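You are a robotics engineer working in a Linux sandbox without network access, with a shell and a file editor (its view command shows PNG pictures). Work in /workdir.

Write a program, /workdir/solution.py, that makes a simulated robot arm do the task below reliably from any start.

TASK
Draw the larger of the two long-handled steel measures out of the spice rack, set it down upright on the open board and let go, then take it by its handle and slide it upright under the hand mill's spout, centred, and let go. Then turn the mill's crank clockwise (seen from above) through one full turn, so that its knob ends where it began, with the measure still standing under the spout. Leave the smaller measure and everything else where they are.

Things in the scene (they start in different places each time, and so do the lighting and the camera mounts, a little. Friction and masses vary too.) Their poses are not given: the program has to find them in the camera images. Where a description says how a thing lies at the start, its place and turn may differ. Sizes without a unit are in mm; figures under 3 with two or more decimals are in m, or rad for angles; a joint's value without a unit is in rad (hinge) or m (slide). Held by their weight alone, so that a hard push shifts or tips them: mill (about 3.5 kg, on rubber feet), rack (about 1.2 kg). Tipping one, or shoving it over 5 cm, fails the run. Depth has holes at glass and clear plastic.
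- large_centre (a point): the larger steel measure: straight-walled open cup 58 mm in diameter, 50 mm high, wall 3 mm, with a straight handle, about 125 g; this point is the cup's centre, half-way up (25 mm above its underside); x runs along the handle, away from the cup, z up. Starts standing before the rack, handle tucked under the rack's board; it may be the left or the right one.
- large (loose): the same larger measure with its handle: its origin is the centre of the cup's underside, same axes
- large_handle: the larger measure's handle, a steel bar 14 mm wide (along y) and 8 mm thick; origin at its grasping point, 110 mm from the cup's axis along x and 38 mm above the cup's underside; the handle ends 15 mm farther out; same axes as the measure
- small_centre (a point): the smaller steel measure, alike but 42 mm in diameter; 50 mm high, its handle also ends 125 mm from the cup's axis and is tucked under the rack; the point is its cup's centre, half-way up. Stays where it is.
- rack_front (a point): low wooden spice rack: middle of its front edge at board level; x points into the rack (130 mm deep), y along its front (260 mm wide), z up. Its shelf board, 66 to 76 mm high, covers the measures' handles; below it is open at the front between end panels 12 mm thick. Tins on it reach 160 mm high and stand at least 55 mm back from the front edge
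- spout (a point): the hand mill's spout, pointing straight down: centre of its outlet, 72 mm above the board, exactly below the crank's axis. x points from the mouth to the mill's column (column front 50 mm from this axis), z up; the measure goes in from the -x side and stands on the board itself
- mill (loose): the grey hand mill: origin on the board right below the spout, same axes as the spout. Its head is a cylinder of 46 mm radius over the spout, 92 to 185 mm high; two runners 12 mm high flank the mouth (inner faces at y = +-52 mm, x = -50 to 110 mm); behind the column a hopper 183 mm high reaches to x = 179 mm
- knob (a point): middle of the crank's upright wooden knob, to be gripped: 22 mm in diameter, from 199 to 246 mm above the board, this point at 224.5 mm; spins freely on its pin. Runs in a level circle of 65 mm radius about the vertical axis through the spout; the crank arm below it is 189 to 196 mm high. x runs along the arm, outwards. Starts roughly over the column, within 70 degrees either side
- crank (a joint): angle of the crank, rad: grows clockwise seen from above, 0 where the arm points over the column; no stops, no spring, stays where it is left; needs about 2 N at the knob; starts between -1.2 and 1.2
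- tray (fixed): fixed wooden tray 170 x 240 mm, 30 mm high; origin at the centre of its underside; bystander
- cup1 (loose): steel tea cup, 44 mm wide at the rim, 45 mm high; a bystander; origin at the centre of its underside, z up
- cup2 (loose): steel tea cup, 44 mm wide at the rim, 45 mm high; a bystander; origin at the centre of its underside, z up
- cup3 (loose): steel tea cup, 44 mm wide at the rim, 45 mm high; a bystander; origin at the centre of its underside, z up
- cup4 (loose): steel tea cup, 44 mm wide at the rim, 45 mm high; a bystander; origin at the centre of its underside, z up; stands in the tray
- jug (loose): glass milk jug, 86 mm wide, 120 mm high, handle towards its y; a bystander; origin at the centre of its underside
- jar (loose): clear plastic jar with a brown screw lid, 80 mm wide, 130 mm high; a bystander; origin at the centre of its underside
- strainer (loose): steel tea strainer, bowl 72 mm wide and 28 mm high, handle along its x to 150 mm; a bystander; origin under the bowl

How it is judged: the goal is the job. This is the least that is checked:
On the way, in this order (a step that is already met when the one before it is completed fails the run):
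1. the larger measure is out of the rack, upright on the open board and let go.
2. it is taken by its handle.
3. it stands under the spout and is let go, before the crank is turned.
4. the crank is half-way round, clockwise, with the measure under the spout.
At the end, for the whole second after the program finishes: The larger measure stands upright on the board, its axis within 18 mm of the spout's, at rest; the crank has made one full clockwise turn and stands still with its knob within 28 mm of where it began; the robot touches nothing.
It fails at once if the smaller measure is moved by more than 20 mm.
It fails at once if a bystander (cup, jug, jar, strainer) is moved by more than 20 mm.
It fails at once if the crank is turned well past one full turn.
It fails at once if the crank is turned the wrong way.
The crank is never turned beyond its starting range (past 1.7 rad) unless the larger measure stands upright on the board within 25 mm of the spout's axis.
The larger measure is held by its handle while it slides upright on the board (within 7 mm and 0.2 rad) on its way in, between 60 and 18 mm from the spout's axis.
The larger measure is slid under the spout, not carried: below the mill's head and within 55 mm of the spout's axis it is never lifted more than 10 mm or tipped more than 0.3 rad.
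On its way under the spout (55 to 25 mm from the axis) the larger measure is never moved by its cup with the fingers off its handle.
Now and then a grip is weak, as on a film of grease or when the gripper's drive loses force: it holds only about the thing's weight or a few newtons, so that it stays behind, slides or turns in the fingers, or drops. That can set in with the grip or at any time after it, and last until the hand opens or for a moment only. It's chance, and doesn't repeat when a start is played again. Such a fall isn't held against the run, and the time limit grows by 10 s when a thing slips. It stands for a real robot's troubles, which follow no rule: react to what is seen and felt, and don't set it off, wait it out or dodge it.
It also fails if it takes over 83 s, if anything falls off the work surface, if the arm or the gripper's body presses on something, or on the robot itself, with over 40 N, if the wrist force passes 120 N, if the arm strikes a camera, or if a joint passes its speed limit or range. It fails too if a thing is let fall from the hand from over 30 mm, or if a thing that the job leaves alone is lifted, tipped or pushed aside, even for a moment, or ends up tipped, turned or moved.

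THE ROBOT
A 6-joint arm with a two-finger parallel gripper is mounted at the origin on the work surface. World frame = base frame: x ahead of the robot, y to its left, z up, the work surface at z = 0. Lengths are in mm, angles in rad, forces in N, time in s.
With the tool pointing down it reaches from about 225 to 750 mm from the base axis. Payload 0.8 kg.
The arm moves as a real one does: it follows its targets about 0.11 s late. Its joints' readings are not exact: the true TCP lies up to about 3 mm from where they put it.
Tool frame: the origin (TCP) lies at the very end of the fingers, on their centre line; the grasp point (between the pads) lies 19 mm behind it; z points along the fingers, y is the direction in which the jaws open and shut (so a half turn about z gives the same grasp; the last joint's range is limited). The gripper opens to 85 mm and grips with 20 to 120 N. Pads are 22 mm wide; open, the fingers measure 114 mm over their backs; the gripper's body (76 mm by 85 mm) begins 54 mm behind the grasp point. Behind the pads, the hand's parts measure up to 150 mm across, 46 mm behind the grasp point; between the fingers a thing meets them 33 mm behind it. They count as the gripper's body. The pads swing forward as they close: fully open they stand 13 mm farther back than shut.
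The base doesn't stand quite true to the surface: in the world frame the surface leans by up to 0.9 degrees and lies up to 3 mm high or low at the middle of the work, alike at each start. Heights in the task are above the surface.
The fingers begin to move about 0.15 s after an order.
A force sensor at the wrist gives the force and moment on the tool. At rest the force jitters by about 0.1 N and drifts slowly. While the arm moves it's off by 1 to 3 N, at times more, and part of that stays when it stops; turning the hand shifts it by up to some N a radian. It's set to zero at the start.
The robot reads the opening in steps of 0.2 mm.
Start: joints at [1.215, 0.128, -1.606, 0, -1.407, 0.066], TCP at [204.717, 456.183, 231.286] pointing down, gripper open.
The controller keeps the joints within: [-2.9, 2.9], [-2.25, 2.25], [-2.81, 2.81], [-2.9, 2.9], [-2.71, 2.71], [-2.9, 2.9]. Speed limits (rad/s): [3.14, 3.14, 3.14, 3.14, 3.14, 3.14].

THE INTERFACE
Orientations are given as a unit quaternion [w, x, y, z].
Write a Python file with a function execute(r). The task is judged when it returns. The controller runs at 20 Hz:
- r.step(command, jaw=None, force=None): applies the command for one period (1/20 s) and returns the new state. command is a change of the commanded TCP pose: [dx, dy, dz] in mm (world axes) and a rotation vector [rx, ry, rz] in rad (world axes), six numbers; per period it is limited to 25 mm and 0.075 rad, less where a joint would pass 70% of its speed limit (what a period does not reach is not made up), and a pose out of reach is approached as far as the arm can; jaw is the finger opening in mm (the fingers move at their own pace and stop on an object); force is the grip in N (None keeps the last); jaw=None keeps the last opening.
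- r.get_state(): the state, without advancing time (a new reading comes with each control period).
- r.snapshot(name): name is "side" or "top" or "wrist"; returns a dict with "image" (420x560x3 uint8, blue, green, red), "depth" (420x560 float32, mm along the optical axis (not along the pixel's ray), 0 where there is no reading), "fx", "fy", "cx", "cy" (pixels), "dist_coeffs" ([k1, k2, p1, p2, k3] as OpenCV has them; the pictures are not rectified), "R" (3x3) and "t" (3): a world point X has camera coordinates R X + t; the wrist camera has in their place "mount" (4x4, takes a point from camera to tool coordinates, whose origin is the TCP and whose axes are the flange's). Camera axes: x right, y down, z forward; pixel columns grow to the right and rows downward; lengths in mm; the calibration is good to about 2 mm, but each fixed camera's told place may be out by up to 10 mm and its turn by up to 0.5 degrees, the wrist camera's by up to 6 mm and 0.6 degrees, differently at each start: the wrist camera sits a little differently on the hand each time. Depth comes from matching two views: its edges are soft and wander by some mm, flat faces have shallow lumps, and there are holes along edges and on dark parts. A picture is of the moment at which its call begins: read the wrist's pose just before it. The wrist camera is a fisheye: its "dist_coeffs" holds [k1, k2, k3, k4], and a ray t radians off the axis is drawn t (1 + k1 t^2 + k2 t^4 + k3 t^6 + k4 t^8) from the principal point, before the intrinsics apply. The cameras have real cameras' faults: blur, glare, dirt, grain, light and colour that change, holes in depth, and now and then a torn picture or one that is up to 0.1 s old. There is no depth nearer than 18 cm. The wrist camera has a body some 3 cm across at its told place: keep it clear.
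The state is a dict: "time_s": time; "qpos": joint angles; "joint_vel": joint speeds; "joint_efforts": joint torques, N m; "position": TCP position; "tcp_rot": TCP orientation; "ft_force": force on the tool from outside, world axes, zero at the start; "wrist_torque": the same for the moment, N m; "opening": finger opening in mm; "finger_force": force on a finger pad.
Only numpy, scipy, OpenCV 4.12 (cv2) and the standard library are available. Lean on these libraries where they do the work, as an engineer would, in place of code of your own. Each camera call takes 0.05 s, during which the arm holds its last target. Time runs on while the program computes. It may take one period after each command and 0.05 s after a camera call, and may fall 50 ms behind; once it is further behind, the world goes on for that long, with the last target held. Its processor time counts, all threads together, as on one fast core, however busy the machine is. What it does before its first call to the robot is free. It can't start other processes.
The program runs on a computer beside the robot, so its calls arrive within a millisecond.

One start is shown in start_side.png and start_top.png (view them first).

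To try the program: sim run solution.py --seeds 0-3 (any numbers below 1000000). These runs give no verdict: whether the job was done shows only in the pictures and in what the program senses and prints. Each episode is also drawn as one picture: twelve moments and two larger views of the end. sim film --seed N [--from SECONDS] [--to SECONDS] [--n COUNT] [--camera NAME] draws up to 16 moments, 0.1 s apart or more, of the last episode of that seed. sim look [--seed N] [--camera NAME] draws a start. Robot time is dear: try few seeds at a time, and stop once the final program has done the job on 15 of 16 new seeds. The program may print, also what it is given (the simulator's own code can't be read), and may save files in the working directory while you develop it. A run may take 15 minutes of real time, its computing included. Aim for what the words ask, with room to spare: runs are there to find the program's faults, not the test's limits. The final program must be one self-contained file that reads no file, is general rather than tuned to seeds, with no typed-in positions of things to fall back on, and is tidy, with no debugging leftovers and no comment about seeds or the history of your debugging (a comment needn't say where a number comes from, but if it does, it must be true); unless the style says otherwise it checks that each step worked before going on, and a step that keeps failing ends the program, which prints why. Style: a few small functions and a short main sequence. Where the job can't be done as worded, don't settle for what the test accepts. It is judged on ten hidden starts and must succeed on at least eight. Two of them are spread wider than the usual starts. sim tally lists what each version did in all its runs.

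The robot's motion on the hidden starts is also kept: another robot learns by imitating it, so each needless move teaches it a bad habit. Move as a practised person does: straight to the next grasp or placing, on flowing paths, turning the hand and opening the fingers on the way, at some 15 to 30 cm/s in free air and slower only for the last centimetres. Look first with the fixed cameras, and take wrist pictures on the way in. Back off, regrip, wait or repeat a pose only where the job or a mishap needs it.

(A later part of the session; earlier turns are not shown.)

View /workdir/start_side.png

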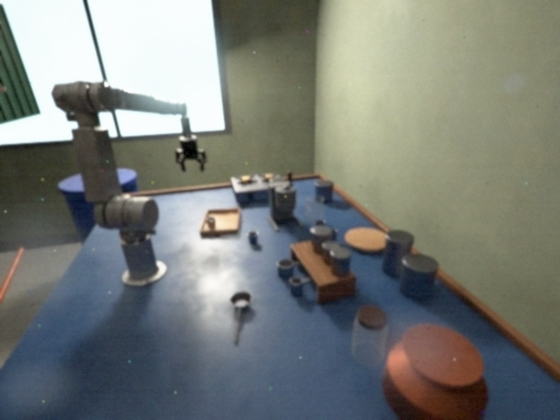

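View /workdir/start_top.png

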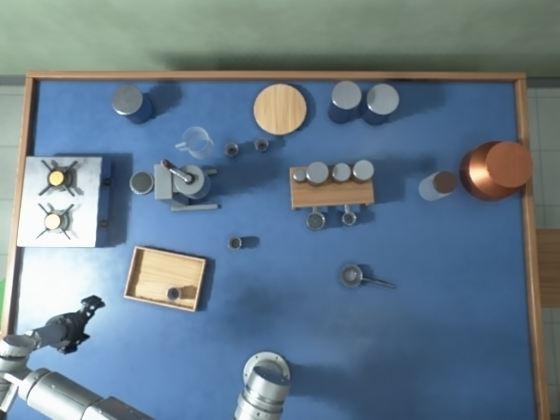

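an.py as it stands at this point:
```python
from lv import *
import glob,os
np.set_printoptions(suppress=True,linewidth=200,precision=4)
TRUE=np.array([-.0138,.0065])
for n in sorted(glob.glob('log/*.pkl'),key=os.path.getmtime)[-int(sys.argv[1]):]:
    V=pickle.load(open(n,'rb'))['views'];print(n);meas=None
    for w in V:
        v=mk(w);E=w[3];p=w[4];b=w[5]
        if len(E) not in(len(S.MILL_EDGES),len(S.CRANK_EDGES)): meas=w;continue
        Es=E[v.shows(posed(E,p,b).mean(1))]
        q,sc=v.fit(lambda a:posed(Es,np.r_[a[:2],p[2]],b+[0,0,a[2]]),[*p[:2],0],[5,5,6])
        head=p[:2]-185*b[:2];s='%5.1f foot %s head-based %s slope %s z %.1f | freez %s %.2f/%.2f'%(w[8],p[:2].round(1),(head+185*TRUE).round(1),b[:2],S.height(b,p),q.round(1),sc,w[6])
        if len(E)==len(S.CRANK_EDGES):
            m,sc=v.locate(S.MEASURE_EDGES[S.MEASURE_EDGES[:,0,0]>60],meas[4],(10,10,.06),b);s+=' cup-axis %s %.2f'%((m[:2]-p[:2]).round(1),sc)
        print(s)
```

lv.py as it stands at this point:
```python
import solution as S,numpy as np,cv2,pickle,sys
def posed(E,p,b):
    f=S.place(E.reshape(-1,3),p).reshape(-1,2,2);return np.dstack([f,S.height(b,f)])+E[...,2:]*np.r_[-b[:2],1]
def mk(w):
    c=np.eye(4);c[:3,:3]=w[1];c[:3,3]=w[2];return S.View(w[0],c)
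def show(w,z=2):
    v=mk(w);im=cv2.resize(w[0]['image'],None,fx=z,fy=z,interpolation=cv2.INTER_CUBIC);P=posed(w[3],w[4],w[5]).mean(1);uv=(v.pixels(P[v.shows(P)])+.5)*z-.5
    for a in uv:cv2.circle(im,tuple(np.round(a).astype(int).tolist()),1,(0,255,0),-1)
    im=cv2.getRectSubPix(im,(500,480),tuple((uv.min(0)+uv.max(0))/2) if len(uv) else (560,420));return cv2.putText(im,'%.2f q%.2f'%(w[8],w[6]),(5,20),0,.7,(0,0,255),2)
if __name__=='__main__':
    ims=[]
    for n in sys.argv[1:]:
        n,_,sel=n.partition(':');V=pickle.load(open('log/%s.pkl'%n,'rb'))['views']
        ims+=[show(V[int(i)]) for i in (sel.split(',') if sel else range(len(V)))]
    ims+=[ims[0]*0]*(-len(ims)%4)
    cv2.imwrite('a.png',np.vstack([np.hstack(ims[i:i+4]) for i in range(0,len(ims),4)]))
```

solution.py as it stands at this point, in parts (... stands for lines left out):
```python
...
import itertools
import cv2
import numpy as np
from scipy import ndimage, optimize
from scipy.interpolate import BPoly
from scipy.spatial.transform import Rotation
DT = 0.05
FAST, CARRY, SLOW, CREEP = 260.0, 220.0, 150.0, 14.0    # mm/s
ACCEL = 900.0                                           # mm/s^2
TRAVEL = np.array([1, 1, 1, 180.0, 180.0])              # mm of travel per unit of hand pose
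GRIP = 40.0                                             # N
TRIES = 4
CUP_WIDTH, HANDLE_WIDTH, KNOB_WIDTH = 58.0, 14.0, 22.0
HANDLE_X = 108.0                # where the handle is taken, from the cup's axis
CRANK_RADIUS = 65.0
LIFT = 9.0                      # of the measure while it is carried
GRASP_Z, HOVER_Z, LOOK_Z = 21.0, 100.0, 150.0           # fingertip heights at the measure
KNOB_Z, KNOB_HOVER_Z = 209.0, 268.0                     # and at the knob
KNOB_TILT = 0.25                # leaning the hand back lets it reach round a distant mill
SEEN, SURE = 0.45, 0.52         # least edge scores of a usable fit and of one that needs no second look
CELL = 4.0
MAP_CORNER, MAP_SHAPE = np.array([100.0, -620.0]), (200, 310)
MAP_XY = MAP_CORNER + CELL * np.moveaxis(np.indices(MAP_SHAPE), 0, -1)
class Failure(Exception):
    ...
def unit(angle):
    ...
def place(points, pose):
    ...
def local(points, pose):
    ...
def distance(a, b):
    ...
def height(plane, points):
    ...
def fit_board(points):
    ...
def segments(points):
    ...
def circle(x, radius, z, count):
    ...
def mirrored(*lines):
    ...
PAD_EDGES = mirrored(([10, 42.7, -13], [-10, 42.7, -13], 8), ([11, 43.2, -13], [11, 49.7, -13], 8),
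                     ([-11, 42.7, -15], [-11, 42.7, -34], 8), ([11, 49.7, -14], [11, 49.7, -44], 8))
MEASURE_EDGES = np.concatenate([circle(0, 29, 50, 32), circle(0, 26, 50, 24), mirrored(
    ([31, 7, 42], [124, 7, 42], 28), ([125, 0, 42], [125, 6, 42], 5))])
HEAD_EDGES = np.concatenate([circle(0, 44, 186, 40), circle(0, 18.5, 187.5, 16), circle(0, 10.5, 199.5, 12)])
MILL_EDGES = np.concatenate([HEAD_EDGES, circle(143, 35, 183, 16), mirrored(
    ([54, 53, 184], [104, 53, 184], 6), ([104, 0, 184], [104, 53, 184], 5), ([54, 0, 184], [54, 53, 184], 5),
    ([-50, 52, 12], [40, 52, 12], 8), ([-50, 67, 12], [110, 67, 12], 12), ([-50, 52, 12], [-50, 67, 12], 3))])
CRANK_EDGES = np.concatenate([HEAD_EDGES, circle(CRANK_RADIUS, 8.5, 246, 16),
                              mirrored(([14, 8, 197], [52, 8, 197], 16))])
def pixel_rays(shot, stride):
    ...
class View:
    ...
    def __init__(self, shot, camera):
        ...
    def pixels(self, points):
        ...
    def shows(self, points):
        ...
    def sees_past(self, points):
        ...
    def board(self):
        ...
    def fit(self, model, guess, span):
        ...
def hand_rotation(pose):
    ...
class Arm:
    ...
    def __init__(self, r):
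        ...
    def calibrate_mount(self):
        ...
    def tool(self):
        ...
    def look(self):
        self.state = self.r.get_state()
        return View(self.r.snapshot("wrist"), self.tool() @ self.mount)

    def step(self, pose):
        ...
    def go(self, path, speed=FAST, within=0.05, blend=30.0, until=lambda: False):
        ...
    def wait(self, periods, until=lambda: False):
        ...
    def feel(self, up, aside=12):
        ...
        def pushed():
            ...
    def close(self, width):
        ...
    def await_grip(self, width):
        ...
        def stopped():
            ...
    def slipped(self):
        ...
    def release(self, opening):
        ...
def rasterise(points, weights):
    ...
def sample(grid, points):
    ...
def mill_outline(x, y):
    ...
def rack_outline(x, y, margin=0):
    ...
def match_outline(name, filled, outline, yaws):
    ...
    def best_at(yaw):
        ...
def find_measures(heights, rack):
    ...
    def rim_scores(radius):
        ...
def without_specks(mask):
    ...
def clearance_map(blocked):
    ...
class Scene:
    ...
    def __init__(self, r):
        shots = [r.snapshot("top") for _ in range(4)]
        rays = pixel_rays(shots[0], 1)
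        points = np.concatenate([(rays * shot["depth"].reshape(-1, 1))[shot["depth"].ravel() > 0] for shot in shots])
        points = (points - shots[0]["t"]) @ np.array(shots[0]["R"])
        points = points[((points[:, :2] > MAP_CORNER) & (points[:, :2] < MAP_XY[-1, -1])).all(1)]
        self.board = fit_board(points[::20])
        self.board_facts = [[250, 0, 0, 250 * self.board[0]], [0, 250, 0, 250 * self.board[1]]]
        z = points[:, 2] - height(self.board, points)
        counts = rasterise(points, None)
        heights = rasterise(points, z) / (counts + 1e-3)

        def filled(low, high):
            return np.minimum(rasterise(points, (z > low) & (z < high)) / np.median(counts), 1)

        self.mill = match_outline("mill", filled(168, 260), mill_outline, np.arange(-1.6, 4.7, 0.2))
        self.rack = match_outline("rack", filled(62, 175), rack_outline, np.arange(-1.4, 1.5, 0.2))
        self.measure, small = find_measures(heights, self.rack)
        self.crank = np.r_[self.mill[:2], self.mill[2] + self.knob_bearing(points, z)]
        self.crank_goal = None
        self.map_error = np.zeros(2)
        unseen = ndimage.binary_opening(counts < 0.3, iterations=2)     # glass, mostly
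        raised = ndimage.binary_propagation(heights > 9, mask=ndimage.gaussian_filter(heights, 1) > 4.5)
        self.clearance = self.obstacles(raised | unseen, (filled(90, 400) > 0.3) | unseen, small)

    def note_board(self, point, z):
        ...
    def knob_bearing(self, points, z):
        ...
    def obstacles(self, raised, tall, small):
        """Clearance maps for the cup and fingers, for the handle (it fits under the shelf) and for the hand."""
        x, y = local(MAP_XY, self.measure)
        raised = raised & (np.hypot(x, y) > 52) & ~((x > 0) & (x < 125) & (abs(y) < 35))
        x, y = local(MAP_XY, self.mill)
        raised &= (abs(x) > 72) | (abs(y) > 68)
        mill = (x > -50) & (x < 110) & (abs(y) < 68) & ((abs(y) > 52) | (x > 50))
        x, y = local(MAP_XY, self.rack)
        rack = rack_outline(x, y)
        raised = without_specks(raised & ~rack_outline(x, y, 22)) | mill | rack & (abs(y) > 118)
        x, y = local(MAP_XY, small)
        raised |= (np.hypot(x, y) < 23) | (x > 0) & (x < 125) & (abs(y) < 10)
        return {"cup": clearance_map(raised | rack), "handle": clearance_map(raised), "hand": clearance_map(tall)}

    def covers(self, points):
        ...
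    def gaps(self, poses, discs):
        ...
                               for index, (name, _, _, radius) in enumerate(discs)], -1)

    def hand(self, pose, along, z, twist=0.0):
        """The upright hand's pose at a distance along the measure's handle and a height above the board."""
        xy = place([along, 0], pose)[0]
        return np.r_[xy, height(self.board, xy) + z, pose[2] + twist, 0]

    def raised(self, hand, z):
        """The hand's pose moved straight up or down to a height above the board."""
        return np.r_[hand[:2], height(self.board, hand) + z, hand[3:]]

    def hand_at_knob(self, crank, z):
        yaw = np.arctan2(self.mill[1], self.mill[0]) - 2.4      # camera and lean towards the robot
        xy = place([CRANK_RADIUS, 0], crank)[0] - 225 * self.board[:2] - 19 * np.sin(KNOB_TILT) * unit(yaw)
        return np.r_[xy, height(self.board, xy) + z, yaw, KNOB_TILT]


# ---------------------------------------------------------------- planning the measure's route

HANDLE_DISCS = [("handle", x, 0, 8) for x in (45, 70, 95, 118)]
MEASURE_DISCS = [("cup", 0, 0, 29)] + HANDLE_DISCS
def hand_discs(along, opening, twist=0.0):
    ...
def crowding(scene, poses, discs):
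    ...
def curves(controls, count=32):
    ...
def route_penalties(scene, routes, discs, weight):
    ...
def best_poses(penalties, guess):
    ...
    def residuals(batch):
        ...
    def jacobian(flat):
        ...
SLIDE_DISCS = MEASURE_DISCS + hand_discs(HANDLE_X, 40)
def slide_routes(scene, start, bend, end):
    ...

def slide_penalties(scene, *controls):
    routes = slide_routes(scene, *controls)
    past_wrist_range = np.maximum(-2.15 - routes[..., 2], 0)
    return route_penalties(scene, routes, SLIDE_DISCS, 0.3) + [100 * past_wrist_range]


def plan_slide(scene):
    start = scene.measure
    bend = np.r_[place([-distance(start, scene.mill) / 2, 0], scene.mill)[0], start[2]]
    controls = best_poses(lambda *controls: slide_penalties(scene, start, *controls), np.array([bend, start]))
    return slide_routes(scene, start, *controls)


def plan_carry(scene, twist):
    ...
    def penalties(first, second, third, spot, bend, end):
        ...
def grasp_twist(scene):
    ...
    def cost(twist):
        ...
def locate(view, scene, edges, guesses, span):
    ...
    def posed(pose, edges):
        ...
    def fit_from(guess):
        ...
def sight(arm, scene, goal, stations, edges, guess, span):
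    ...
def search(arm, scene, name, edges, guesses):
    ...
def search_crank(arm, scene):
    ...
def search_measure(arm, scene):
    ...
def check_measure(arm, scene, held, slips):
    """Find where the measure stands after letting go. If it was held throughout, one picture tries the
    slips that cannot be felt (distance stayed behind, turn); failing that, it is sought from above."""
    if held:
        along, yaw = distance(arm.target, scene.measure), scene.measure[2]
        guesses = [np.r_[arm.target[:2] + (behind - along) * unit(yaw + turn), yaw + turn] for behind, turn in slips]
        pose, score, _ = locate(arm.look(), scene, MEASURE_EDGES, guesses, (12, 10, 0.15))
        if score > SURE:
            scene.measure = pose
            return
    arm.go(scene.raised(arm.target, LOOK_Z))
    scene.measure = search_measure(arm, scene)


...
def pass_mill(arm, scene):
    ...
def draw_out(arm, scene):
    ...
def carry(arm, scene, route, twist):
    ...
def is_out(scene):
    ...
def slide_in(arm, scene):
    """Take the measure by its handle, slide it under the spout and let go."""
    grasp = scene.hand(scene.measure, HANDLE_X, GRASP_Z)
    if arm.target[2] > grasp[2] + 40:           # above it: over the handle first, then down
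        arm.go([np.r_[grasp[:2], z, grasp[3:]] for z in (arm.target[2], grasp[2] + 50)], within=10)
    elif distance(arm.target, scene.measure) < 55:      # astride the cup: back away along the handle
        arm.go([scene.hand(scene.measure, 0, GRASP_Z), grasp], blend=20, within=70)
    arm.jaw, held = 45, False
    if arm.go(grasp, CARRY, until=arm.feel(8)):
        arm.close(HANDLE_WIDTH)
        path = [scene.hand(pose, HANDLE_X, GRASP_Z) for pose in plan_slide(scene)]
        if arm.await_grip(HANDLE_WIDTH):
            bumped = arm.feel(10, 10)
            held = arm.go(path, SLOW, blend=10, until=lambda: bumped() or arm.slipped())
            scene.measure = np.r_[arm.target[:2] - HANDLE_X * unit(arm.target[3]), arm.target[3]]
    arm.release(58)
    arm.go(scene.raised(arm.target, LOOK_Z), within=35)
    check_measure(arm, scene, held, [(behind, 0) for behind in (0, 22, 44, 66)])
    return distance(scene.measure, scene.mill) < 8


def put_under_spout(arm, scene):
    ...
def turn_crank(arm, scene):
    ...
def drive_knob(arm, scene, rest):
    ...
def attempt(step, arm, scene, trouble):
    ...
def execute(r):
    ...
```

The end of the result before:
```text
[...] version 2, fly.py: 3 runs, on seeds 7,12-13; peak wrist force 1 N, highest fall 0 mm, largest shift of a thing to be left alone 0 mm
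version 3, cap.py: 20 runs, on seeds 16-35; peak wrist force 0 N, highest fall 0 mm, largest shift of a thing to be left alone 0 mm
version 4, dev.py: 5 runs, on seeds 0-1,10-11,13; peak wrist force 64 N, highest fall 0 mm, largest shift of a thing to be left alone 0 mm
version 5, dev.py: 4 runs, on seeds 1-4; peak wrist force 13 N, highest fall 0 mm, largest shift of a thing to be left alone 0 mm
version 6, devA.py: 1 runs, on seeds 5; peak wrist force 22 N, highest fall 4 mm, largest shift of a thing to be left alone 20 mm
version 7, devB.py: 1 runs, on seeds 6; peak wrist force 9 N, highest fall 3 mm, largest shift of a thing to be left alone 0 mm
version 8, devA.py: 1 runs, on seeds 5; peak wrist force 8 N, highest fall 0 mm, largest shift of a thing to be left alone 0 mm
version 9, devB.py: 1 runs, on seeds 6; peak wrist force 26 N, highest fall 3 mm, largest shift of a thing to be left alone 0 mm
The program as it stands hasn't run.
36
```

```bash
cd /workdir; python3 - <<'E'
s=open('solution.py').read()
def rep(a,b):
    global s
    assert a in s,a
    s=s.replace(a,b)
rep("def raised(self","def at_height(self");rep("scene.raised(","scene.at_height(")
rep('''        self.board_facts = [[''','''        # Equations for the board's plane; this slope weighs as much as two heights 250 mm apart.
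        self.board_facts = [[''')
rep('''        self.crank_goal = None
        self.map_error = np.zeros(2)
''','''        self.crank_goal = None          # the crank's yaw after one turn
        self.map_error = np.zeros(2)    # where the top camera puts things, less where the wrist camera does
''')
rep('''and for the hand."""
''','''and for the hand.
        The large measure is rubbed out; the mill, the rack and the small measure are redrawn from their sizes."""
''')
rep('''    def hand_at_knob(self, crank, z):
''','''    def hand_at_knob(self, crank, z):
        """The hand's pose with its pads on the knob's axis, allowing for the board's lean and the hand's."""
''')
rep('''def plan_slide(scene):
''','''def plan_slide(scene):
    """A route from where the measure stands to under the spout."""
''')
open('solution.py','w').write(s)
E
sim run solution.py --seeds 100-103
```

```text
seed 100: ran (20.13 s, 0.53 s of it while the program computed)
  peaks (forces smoothed over 0.04 s; joint_speed as a share of its limit): {'wrist_N': 9.95, 'joint_speed': 0.38}
  printed:
    Done: measure 5.8 mm from the spout's axis, knob 1.3 mm from where it began.
seed 101: ran (21.06 s, 0.51 s of it while the program computed)
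  peaks (forces smoothed over 0.04 s; joint_speed as a share of its limit): {'wrist_N': 7.89, 'joint_speed': 0.39}
  printed:
    Done: measure 4.3 mm from the spout's axis, knob 0.1 mm from where it began.
seed 102: ran (21.27 s, 0.42 s of it while the program computed)
  peaks (forces smoothed over 0.04 s; joint_speed as a share of its limit): {'wrist_N': 10.09, 'joint_speed': 0.39}
  printed:
    Done: measure 3.2 mm from the spout's axis, knob 1.6 mm from where it began.
seed 103: ran (20.02 s, 0.38 s of it while the program computed)
  peaks (forces smoothed over 0.04 s; joint_speed as a share of its limit): {'wrist_N': 12.28, 'joint_speed': 0.38}
  printed:
    Done: measure 4.0 mm from the spout's axis, knob 1.9 mm from where it began.
seed 100 drawn, picture: /workdir/pics/film_56_100.png
seed 101 drawn, picture: /workdir/pics/film_56_101.png
seed 102 drawn, picture: /workdir/pics/film_56_102.png
seed 103 drawn, picture: /workdir/pics/film_56_103.png
4 run
```

```bash
cd /workdir; sim run solution.py --seeds 104-109 | grep -v drawn; sim film --seed 100 --from 4.5 --to 19.5 --n 16 --camera top
```

```text
seed 104: ran (21.82 s, 0.38 s of it while the program computed)
  peaks (forces smoothed over 0.04 s; joint_speed as a share of its limit): {'wrist_N': 7.52, 'joint_speed': 0.39}
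  printed:
    Done: measure 5.2 mm from the spout's axis, knob 0.3 mm from where it began.
seed 105: ran (20.93 s, 0.48 s of it while the program computed)
  peaks (forces smoothed over 0.04 s; joint_speed as a share of its limit): {'wrist_N': 8.7, 'joint_speed': 0.41}
  printed:
    Done: measure 2.2 mm from the spout's axis, knob 0.8 mm from where it began.
seed 106: ran (21.09 s, 0.44 s of it while the program computed)
  peaks (forces smoothed over 0.04 s; joint_speed as a share of its limit): {'wrist_N': 10.53, 'joint_speed': 0.39}
  printed:
    Done: measure 5.2 mm from the spout's axis, knob 4.4 mm from where it began.
seed 107: ran (20.62 s, 0.42 s of it while the program computed)
  peaks (forces smoothed over 0.04 s; joint_speed as a share of its limit): {'wrist_N': 7.85, 'joint_speed': 0.4}
  printed:
    Done: measure 1.1 mm from the spout's axis, knob 0.8 mm from where it began.
seed 108: ran (20.41 s, 0.36 s of it while the program computed)
  peaks (forces smoothed over 0.04 s; joint_speed as a share of its limit): {'wrist_N': 7.92, 'joint_speed': 0.37}
  printed:
    Done: measure 9.3 mm from the spout's axis, knob 0.7 mm from where it began.
seed 109: ran (21.87 s, 0.38 s of it while the program computed)
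  peaks (forces smoothed over 0.04 s; joint_speed as a share of its limit): {'wrist_N': 7.13, 'joint_speed': 0.4}
  printed:
    Done: measure 8.5 mm from the spout's axis, knob 1.3 mm from where it began.
6 run
picture: /workdir/pics/part_1_100.png
```

View /workdir/pics/part_1_100.png

```bash
cd /workdir; cat solution.py patch.py > dev.py; sim run dev.py --seeds 108-109 | grep -v drawn; python3 an.py 2
```

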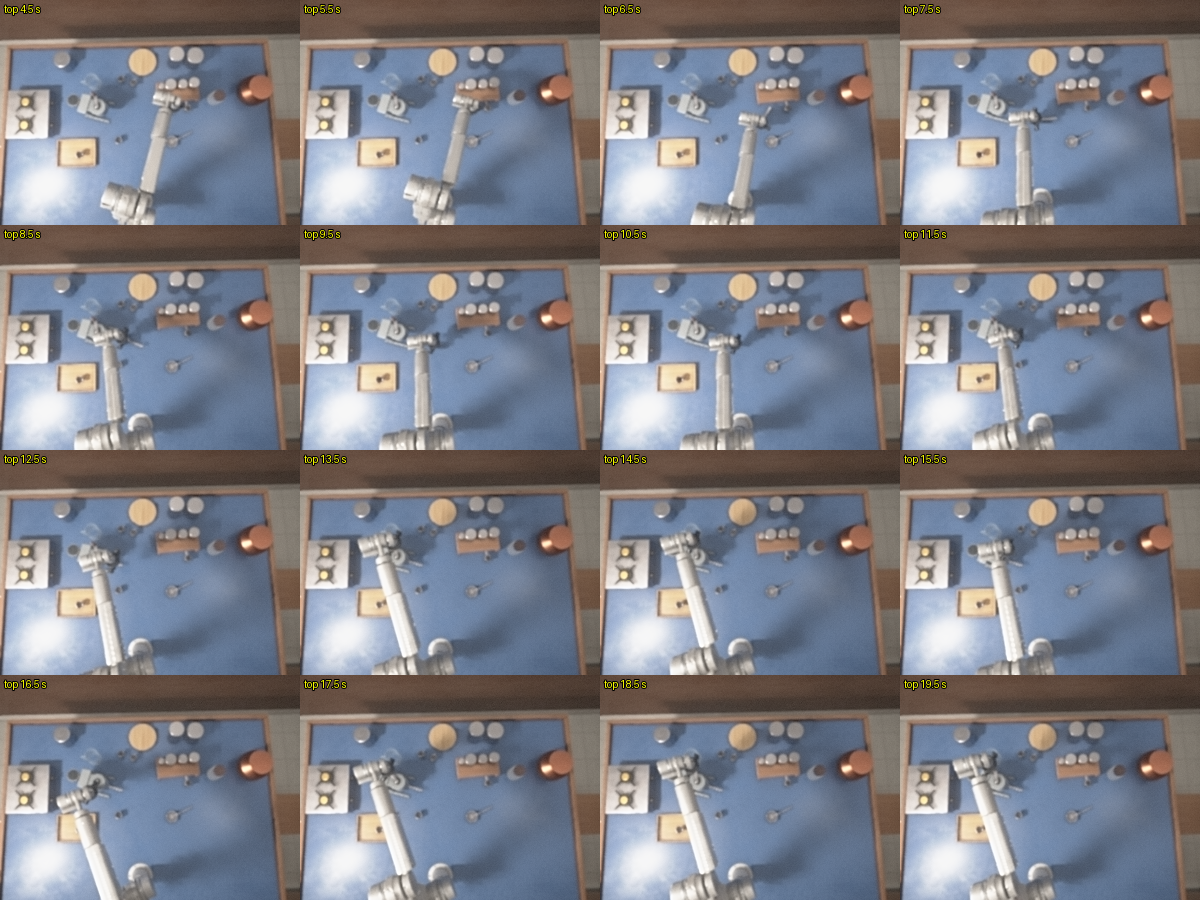

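```text
seed 108: ran (20.51 s, 0.46 s of it while the program computed)
  peaks (forces smoothed over 0.04 s; joint_speed as a share of its limit): {'wrist_N': 7.26, 'joint_speed': 0.37}
  printed:
    2.11   mill 631.6 273.0 1.460 q 0.53 from 632.0 272.0 1.460 z 0.4
    2.36   mill 631.6 272.6 1.450 q 0.57 from 632.0 272.0 1.460 z 0.3
    2.56   mill 632.4 273.9 1.453 q 0.58 from 632.0 272.0 1.460 z 0.2
    3.96   meas 542.1 -222.8 0.066 q 0.60 from 543.6 -231.0 -0.000 z -2.5
    4.11   meas 541.4 -220.0 -0.040 q 0.69 from 543.6 -231.0 -0.000 z -2.5
    4.26   meas 541.8 -220.0 -0.049 q 0.71 from 543.6 -231.0 -0.000 z -2.5
    8.91 carry True meas 603.9 140.1 -1.975 off 135.7 axis-off 135.7 dF [ 3.6  2.3 10. ] open 57.8 weak 0 
    9.21   meas 605.7 141.3 -2.009 q 0.63 from 603.9 140.1 -1.975 z -0.6
    9.21 draw_out True meas 605.7 141.3 -2.009 off 134.2 axis-off 134.2 dF [ 3.8  4.4 13.1] open 77.3 weak 1 
    12.56   meas 630.6 271.4 -1.755 q 0.77 from 631.6 273.0 -1.755 z -0.9
    12.56 slide_in True meas 630.6 271.4 -1.755 off 1.9 axis-off 1.9 dF [2.  2.6 3.3] open 58.0 weak 0 
    13.56   crank 629.1 278.4 2.090 q 0.71 from 631.6 273.0 2.032 z -0.5
    13.76   crank 628.4 278.2 2.082 q 0.74 from 631.6 273.0 2.032 z -0.3
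    13.91   crank 628.4 278.2 2.096 q 0.73 from 631.6 273.0 2.032 z -0.3
    18.16 drive_knob True meas 630.6 271.4 -1.755 off 7.2 axis-off 7.2 dF [10.1 12.2  6.8] open 20.8 weak 0 left 0.000
    19.01   crank 628.3 278.5 -4.179 q 0.71 from 628.4 278.2 -4.193 z -0.2
    19.16   crank 627.8 278.8 -4.167 q 0.72 from 628.4 278.2 -4.193 z -0.2
    19.16 turn_crank True meas 630.6 271.4 -1.755 off 7.2 axis-off 7.7 dF [10.1 12.2  6.9] open 58.0 weak 1 left 0.020
    Done: measure 7.7 mm from the spout's axis, knob 1.3 mm from where it began.
    log 23153_14
seed 109: ran (21.88 s, 0.38 s of it while the program computed)
  peaks (forces smoothed over 0.04 s; joint_speed as a share of its limit): {'wrist_N': 7.13, 'joint_speed': 0.4}
  printed:
    1.97   mill 585.0 304.6 1.378 q 0.58 from 580.0 296.0 1.430 z 1.4
    2.17   mill 585.0 304.2 1.456 q 0.63 from 580.0 296.0 1.430 z 1.1
    2.37   mill 585.8 303.2 1.458 q 0.59 from 580.0 296.0 1.430 z 0.8
    4.12   meas 502.6 -309.7 0.139 q 0.61 from 504.7 -317.1 0.030 z -2.8
    4.27   meas 502.6 -306.6 0.037 q 0.70 from 504.7 -317.1 0.030 z -3.1
    4.42   meas 502.9 -306.9 0.046 q 0.72 from 504.7 -317.1 0.030 z -3.3
    10.08 carry True meas 576.7 145.0 -2.118 off 159.4 axis-off 159.4 dF [ 4.1  3.3 10.3] open 57.8 weak 0 
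    10.38   meas 577.1 145.3 -2.111 q 0.65 from 576.7 145.0 -2.118 z -0.5
    10.38 draw_out True meas 577.1 145.3 -2.111 off 159.2 axis-off 159.2 dF [ 5.5  3.4 10.3] open 77.3 weak 0 
    13.88   meas 585.3 304.3 -1.782 q 0.78 from 585.0 304.2 -1.770 z -1.0
    13.88 slide_in True meas 585.3 304.3 -1.782 off 0.3 axis-off 0.3 dF [1.8 2.8 3.7] open 58.0 weak 0 
    14.93   crank 582.6 309.5 1.161 q 0.68 from 585.0 304.2 1.181 z -0.7
    15.08   crank 581.4 311.4 1.201 q 0.69 from 585.0 304.2 1.181 z -0.5
    15.28   crank 581.0 311.4 1.201 q 0.70 from 585.0 304.2 1.181 z -0.1
    19.53 drive_knob True meas 585.3 304.3 -1.782 off 8.1 axis-off 8.1 dF [ 8.9 10.3  7.8] open 21.0 weak 0 left 0.000
    20.38   crank 580.9 310.9 -5.090 q 0.68 from 581.4 311.4 -5.082 z 0.1
    20.53   crank 580.6 310.6 -5.102 q 0.69 from 581.4 311.4 -5.082 z 0.0
    20.53 turn_crank True meas 585.3 304.3 -1.782 off 8.1 axis-off 7.9 dF [ 8.9 10.3  7.8] open 58.0 weak 1 left -0.014
    Done: measure 7.9 mm from the spout's axis, knob 0.9 mm from where it began.
    log 23155_13
2 run
log/23155_13.pkl
Traceback (most recent call last):
  File "/workdir/an.py", line 12, in <module>
    head=p[:2]-185*b[:2];s='%5.1f foot %s head-based %s slope %s z %.1f | freez %s %.2f/%.2f'%(w[8],p[:2].round(1),(head+185*TRUE).round(1),b[:2],S.height(b,p),q.round(1),sc,w[6])
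                           ~~~~~~~~~~~~~~~~~~~~~~~~~~~~~~~~~~~~~~~~~~~~~~~~~~~~~~~~~~~~~~~~~~^~~~~~~~~~~~~~~~~~~~~~~~~~~~~~~~~~~~~~~~~~~~~~~~~~~~~~~~~~~~~~~~~~~~~~~~~~~~~~~~~~~~~~
TypeError: only length-1 arrays can be converted to Python scalars
```

```bash
cd /workdir; cat > an5.py <<'E'
from lv import *
import glob,os
np.set_printoptions(suppress=True,linewidth=200,precision=1)
def fit(v,E,p,b,span):
    E=E[v.shows(posed(E,p,b).mean(1))];return v.fit(lambda a:posed(E,a,b),p,span)[0]
out=[]
for n in sorted(glob.glob('log/*.pkl'),key=os.path.getmtime):
    V=pickle.load(open(n,'rb'))['views'];ci=[i for i,w in enumerate(V) if w[3][:,0,2].max()>240]
    if not ci or '16472' in n or '1070' in n: continue
    m=V[ci[0]-1];mill=np.median([w[4] for w in V[:3]],0);rel=[];ax=[];run=[]
    for i in ci[:3]+ci[-2:]:
        w=V[i];v=mk(w);b=w[5].copy();z=S.height(b,w[4]);b[:2]=v.board()[:2];b[2]+=z-S.height(b,w[4])
        a=fit(v,S.CRANK_EDGES,w[4],b,(4,4,.1));c=fit(v,S.MEASURE_EDGES[S.MEASURE_EDGES[:,0,0]>60],m[4],b,(10,10,.05));rel.append(c[:2]-a[:2]);ax.append(w[4][:2])
    o=np.r_[np.median(rel,0),np.median(ax,0)-mill[:2],m[4][:2]-np.median(ax,0)];out.append(o);print(n,'same-picture cup-axis',o[:2],'crank-pass',o[2:4],'reported',o[4:])
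print(np.mean(out,0),np.std(out,0))
E
python3 an5.py
```

```text
log/16473_1.pkl same-picture cup-axis [-3.9  0.5] crank-pass [4.6 0. ] reported [-8.2 -2.2]
log/19775_2.pkl same-picture cup-axis [ 0.1 -3.5] crank-pass [-4.5  5.2] reported [ 0.5 -4.9]
log/19776_3.pkl same-picture cup-axis [-1.8 -1.4] crank-pass [1. 1.] reported [-1.9 -3.2]
log/23105_4.pkl same-picture cup-axis [ 2.2 -3.2] crank-pass [-5.4  1.6] reported [ 5.8 -3. ]
log/25330_5.pkl same-picture cup-axis [ 0.9 -1.2] crank-pass [-1.6  2.4] reported [ 1.2 -3.5]
log/25334_6.pkl same-picture cup-axis [ 1.5 -2.6] crank-pass [-1.4  2.3] reported [ 0.5 -0.5]
log/25336_7.pkl same-picture cup-axis [-2.4  0.2] crank-pass [1.2 1.4] reported [-3.3 -1.8]
log/25333_8.pkl same-picture cup-axis [ 0. -5.] crank-pass [-2.2  4. ] reported [-0.2 -4.4]
log/2959_11.pkl same-picture cup-axis [ 1.  -1.9] crank-pass [-2.8  3.8] reported [ 3.8 -3. ]
log/4453_12.pkl same-picture cup-axis [-3.2  0. ] crank-pass [1.8 3.2] reported [-2.4 -2. ]
log/23155_13.pkl same-picture cup-axis [ 1.5 -5.6] crank-pass [-4.   6.7] reported [ 4.3 -6.6]
log/23153_14.pkl same-picture cup-axis [-0.1 -5.8] crank-pass [-3.2  5.4] reported [ 2.2 -7. ]
[-0.3 -2.5 -1.4  3.1  0.2 -3.5] [1.9 2.1 2.8 1.9 3.7 1.8]
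```

```bash
cd /workdir; python3 - <<'E'
s=open('solution.py').read()
a='''        return View(self.r.snapshot("wrist"), self.tool() @ self.mount)
'''
assert a in s
s=s.replace(a,'''        camera = self.tool() @ self.mount
        camera[:3, 3] -= PICTURE_LAG * self.velocity[:3]
        return View(self.r.snapshot("wrist"), camera)
''').replace("TRIES = 4\n","PICTURE_LAG = 0.011                                     # s by which a picture trails the moving hand\nTRIES = 4\n")
open('solution.py','w').write(s)
E
sim run solution.py --seeds 200-207 | grep -vE "drawn|printed"
```

```text
seed 200: ran (21.05 s, 0.45 s of it while the program computed)
  peaks (forces smoothed over 0.04 s; joint_speed as a share of its limit): {'wrist_N': 9.85, 'joint_speed': 0.38}
    Done: measure 1.9 mm from the spout's axis, knob 3.3 mm from where it began.
seed 201: ran (20.19 s, 0.49 s of it while the program computed)
  peaks (forces smoothed over 0.04 s; joint_speed as a share of its limit): {'wrist_N': 9.31, 'joint_speed': 0.39}
    Done: measure 4.9 mm from the spout's axis, knob 0.5 mm from where it began.
seed 202: ran (19.78 s, 0.53 s of it while the program computed)
  peaks (forces smoothed over 0.04 s; joint_speed as a share of its limit): {'wrist_N': 11.1, 'joint_speed': 0.36}
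    Done: measure 1.4 mm from the spout's axis, knob 1.3 mm from where it began.
seed 203: ran (20.47 s, 0.42 s of it while the program computed)
  peaks (forces smoothed over 0.04 s; joint_speed as a share of its limit): {'wrist_N': 8.6, 'joint_speed': 0.4}
    Done: measure 2.7 mm from the spout's axis, knob 1.1 mm from where it began.
seed 204: ran (22.82 s, 0.47 s of it while the program computed)
  peaks (forces smoothed over 0.04 s; joint_speed as a share of its limit): {'wrist_N': 10.15, 'joint_speed': 0.39}
    Done: measure 1.0 mm from the spout's axis, knob 1.0 mm from where it began.
seed 205: ran (20.27 s, 0.47 s of it while the program computed)
  peaks (forces smoothed over 0.04 s; joint_speed as a share of its limit): {'wrist_N': 10.03, 'joint_speed': 0.41}
    Done: measure 5.2 mm from the spout's axis, knob 0.2 mm from where it began.
seed 206: ran (19.87 s, 0.47 s of it while the program computed)
  peaks (forces smoothed over 0.04 s; joint_speed as a share of its limit): {'wrist_N': 10.28, 'joint_speed': 0.41}
    Done: measure 3.4 mm from the spout's axis, knob 1.2 mm from where it began.
seed 207: ran (20.19 s, 0.54 s of it while the program computed)
  peaks (forces smoothed over 0.04 s; joint_speed as a share of its limit): {'wrist_N': 9.17, 'joint_speed': 0.4}
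    Done: measure 4.2 mm from the spout's axis, knob 1.0 mm from where it began.
8 run
```

```bash
cd /workdir; sim run solution.py --seeds 208-215 | grep -vE "drawn|printed"; sim tally | tail -4; python3 - <<'E'
import cv2,glob,numpy as np
ims=[]
for s in range(200,216):
    im=cv2.imread(sorted(glob.glob('pics/film_*_%d.png'%s))[-1]);ims.append(cv2.putText(im[735:1005,680:1160].copy(),str(s),(5,260),0,.7,(0,0,255),2))
cv2.imwrite('a.png',np.vstack([np.hstack(ims[i:i+4]) for i in range(0,16,4)]))
E
```

View /workdir/a.png

```text
seed 208: ran (20.12 s, 0.42 s of it while the program computed)
  peaks (forces smoothed over 0.04 s; joint_speed as a share of its limit): {'wrist_N': 9.76, 'joint_speed': 0.37}
    Done: measure 4.0 mm from the spout's axis, knob 0.8 mm from where it began.
seed 209: ran (19.61 s, 0.51 s of it while the program computed)
  peaks (forces smoothed over 0.04 s; joint_speed as a share of its limit): {'wrist_N': 10.75, 'joint_speed': 0.36}
    Done: measure 2.1 mm from the spout's axis, knob 1.6 mm from where it began.
seed 210: ran (20.37 s, 0.47 s of it while the program computed)
  peaks (forces smoothed over 0.04 s; joint_speed as a share of its limit): {'wrist_N': 11.22, 'joint_speed': 0.39}
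    Done: measure 2.1 mm from the spout's axis, knob 0.4 mm from where it began.
seed 211: ran (20.05 s, 0.45 s of it while the program computed)
  peaks (forces smoothed over 0.04 s; joint_speed as a share of its limit): {'wrist_N': 8.88, 'joint_speed': 0.33}
    Done: measure 4.4 mm from the spout's axis, knob 1.7 mm from where it began.
seed 212: ran (19.72 s, 0.47 s of it while the program computed)
  peaks (forces smoothed over 0.04 s; joint_speed as a share of its limit): {'wrist_N': 9.83, 'joint_speed': 0.39}
    Done: measure 2.0 mm from the spout's axis, knob 0.4 mm from where it began.
seed 213: ran (19.77 s, 0.42 s of it while the program computed)
  peaks (forces smoothed over 0.04 s; joint_speed as a share of its limit): {'wrist_N': 8.38, 'joint_speed': 0.38}
    Done: measure 4.1 mm from the spout's axis, knob 0.0 mm from where it began.
seed 214: ran (21.08 s, 0.38 s of it while the program computed)
  peaks (forces smoothed over 0.04 s; joint_speed as a share of its limit): {'wrist_N': 8.63, 'joint_speed': 0.41}
    Done: measure 6.5 mm from the spout's axis, knob 0.5 mm from where it began.
seed 215: ran (20.87 s, 0.53 s of it while the program computed)
  peaks (forces smoothed over 0.04 s; joint_speed as a share of its limit): {'wrist_N': 8.76, 'joint_speed': 0.38}
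    Done: measure 0.6 mm from the spout's axis, knob 0.9 mm from where it began.
8 run
version 9, devB.py: 1 runs, on seeds 6; peak wrist force 26 N, highest fall 3 mm, largest shift of a thing to be left alone 0 mm
version 10, solution.py: 10 runs, on seeds 100-109; peak wrist force 12 N, highest fall 0 mm, largest shift of a thing to be left alone 0 mm
version 11, dev.py: 2 runs, on seeds 108-109; peak wrist force 7 N, highest fall 0 mm, largest shift of a thing to be left alone 0 mm
version 12, solution.py as it stands: 16 runs, on seeds 200-215; peak wrist force 11 N, highest fall 0 mm, largest shift of a thing to be left alone 0 mm
```

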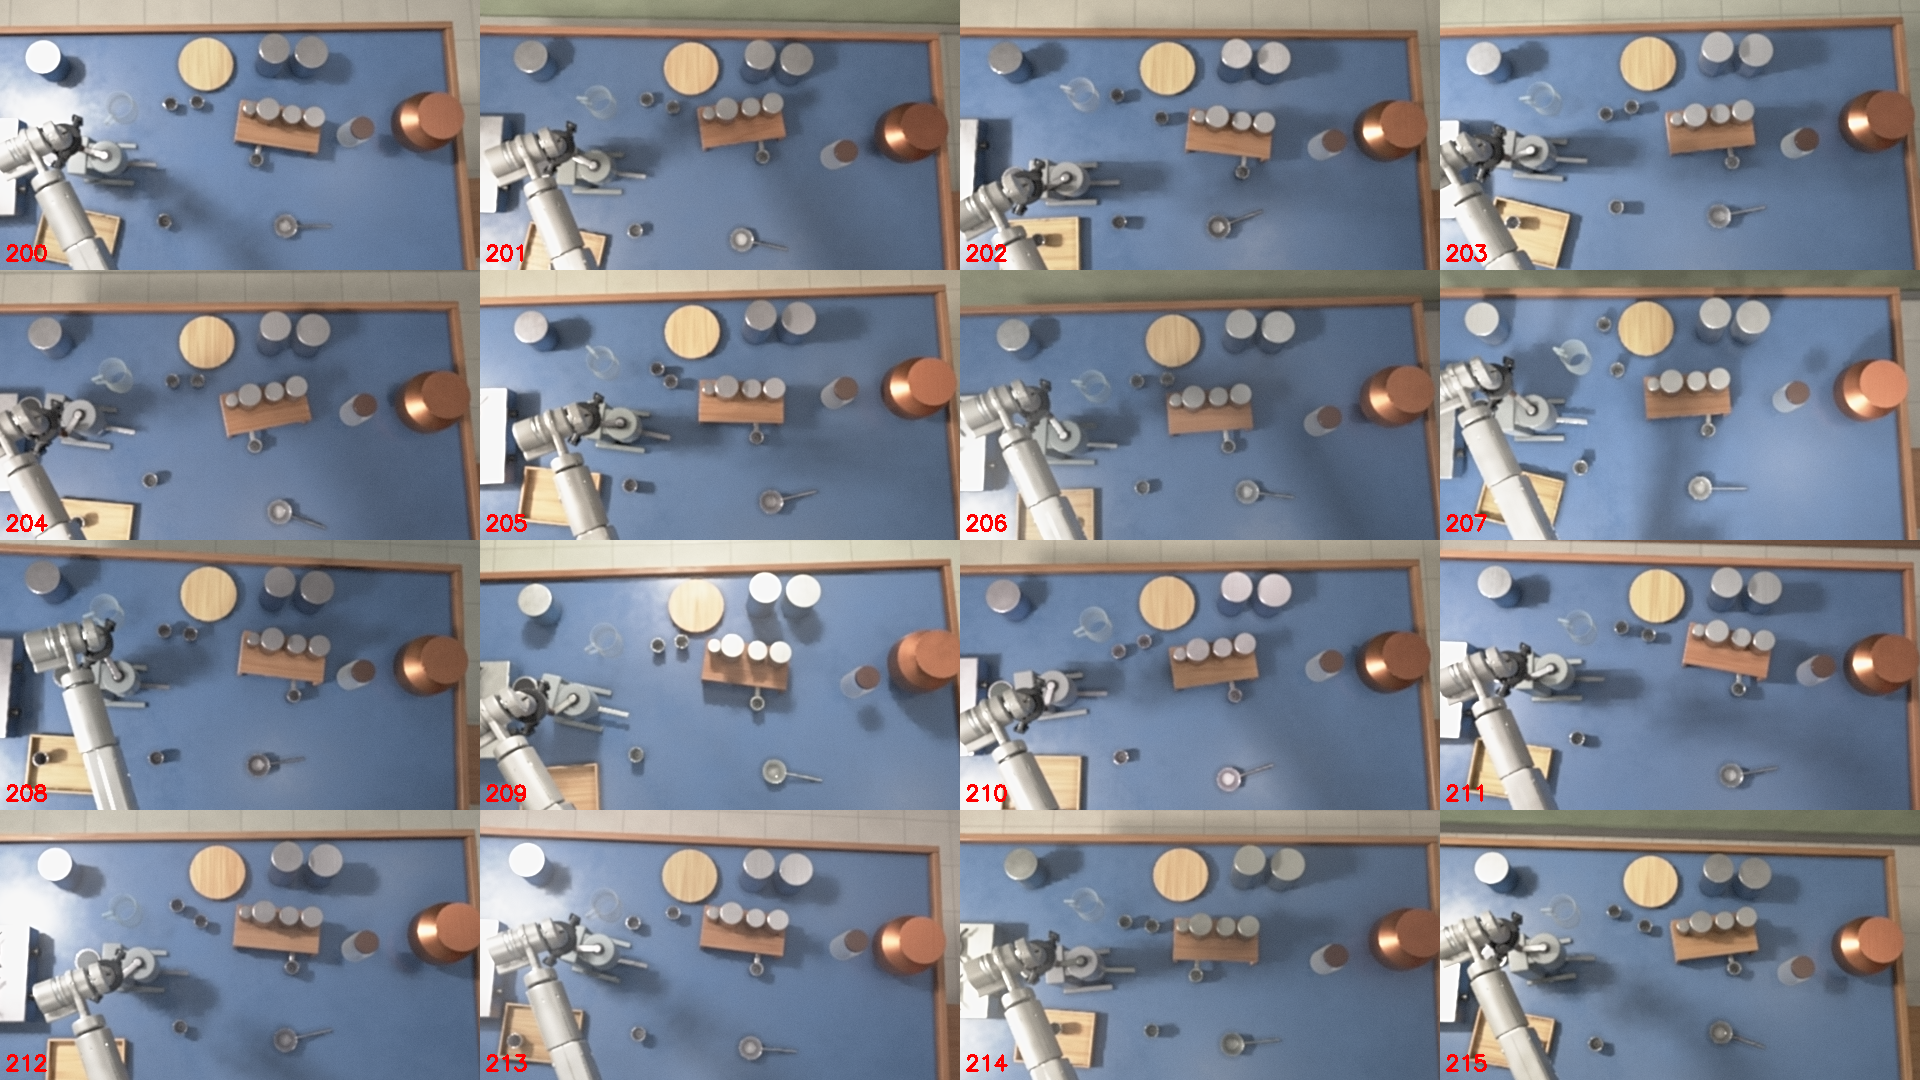

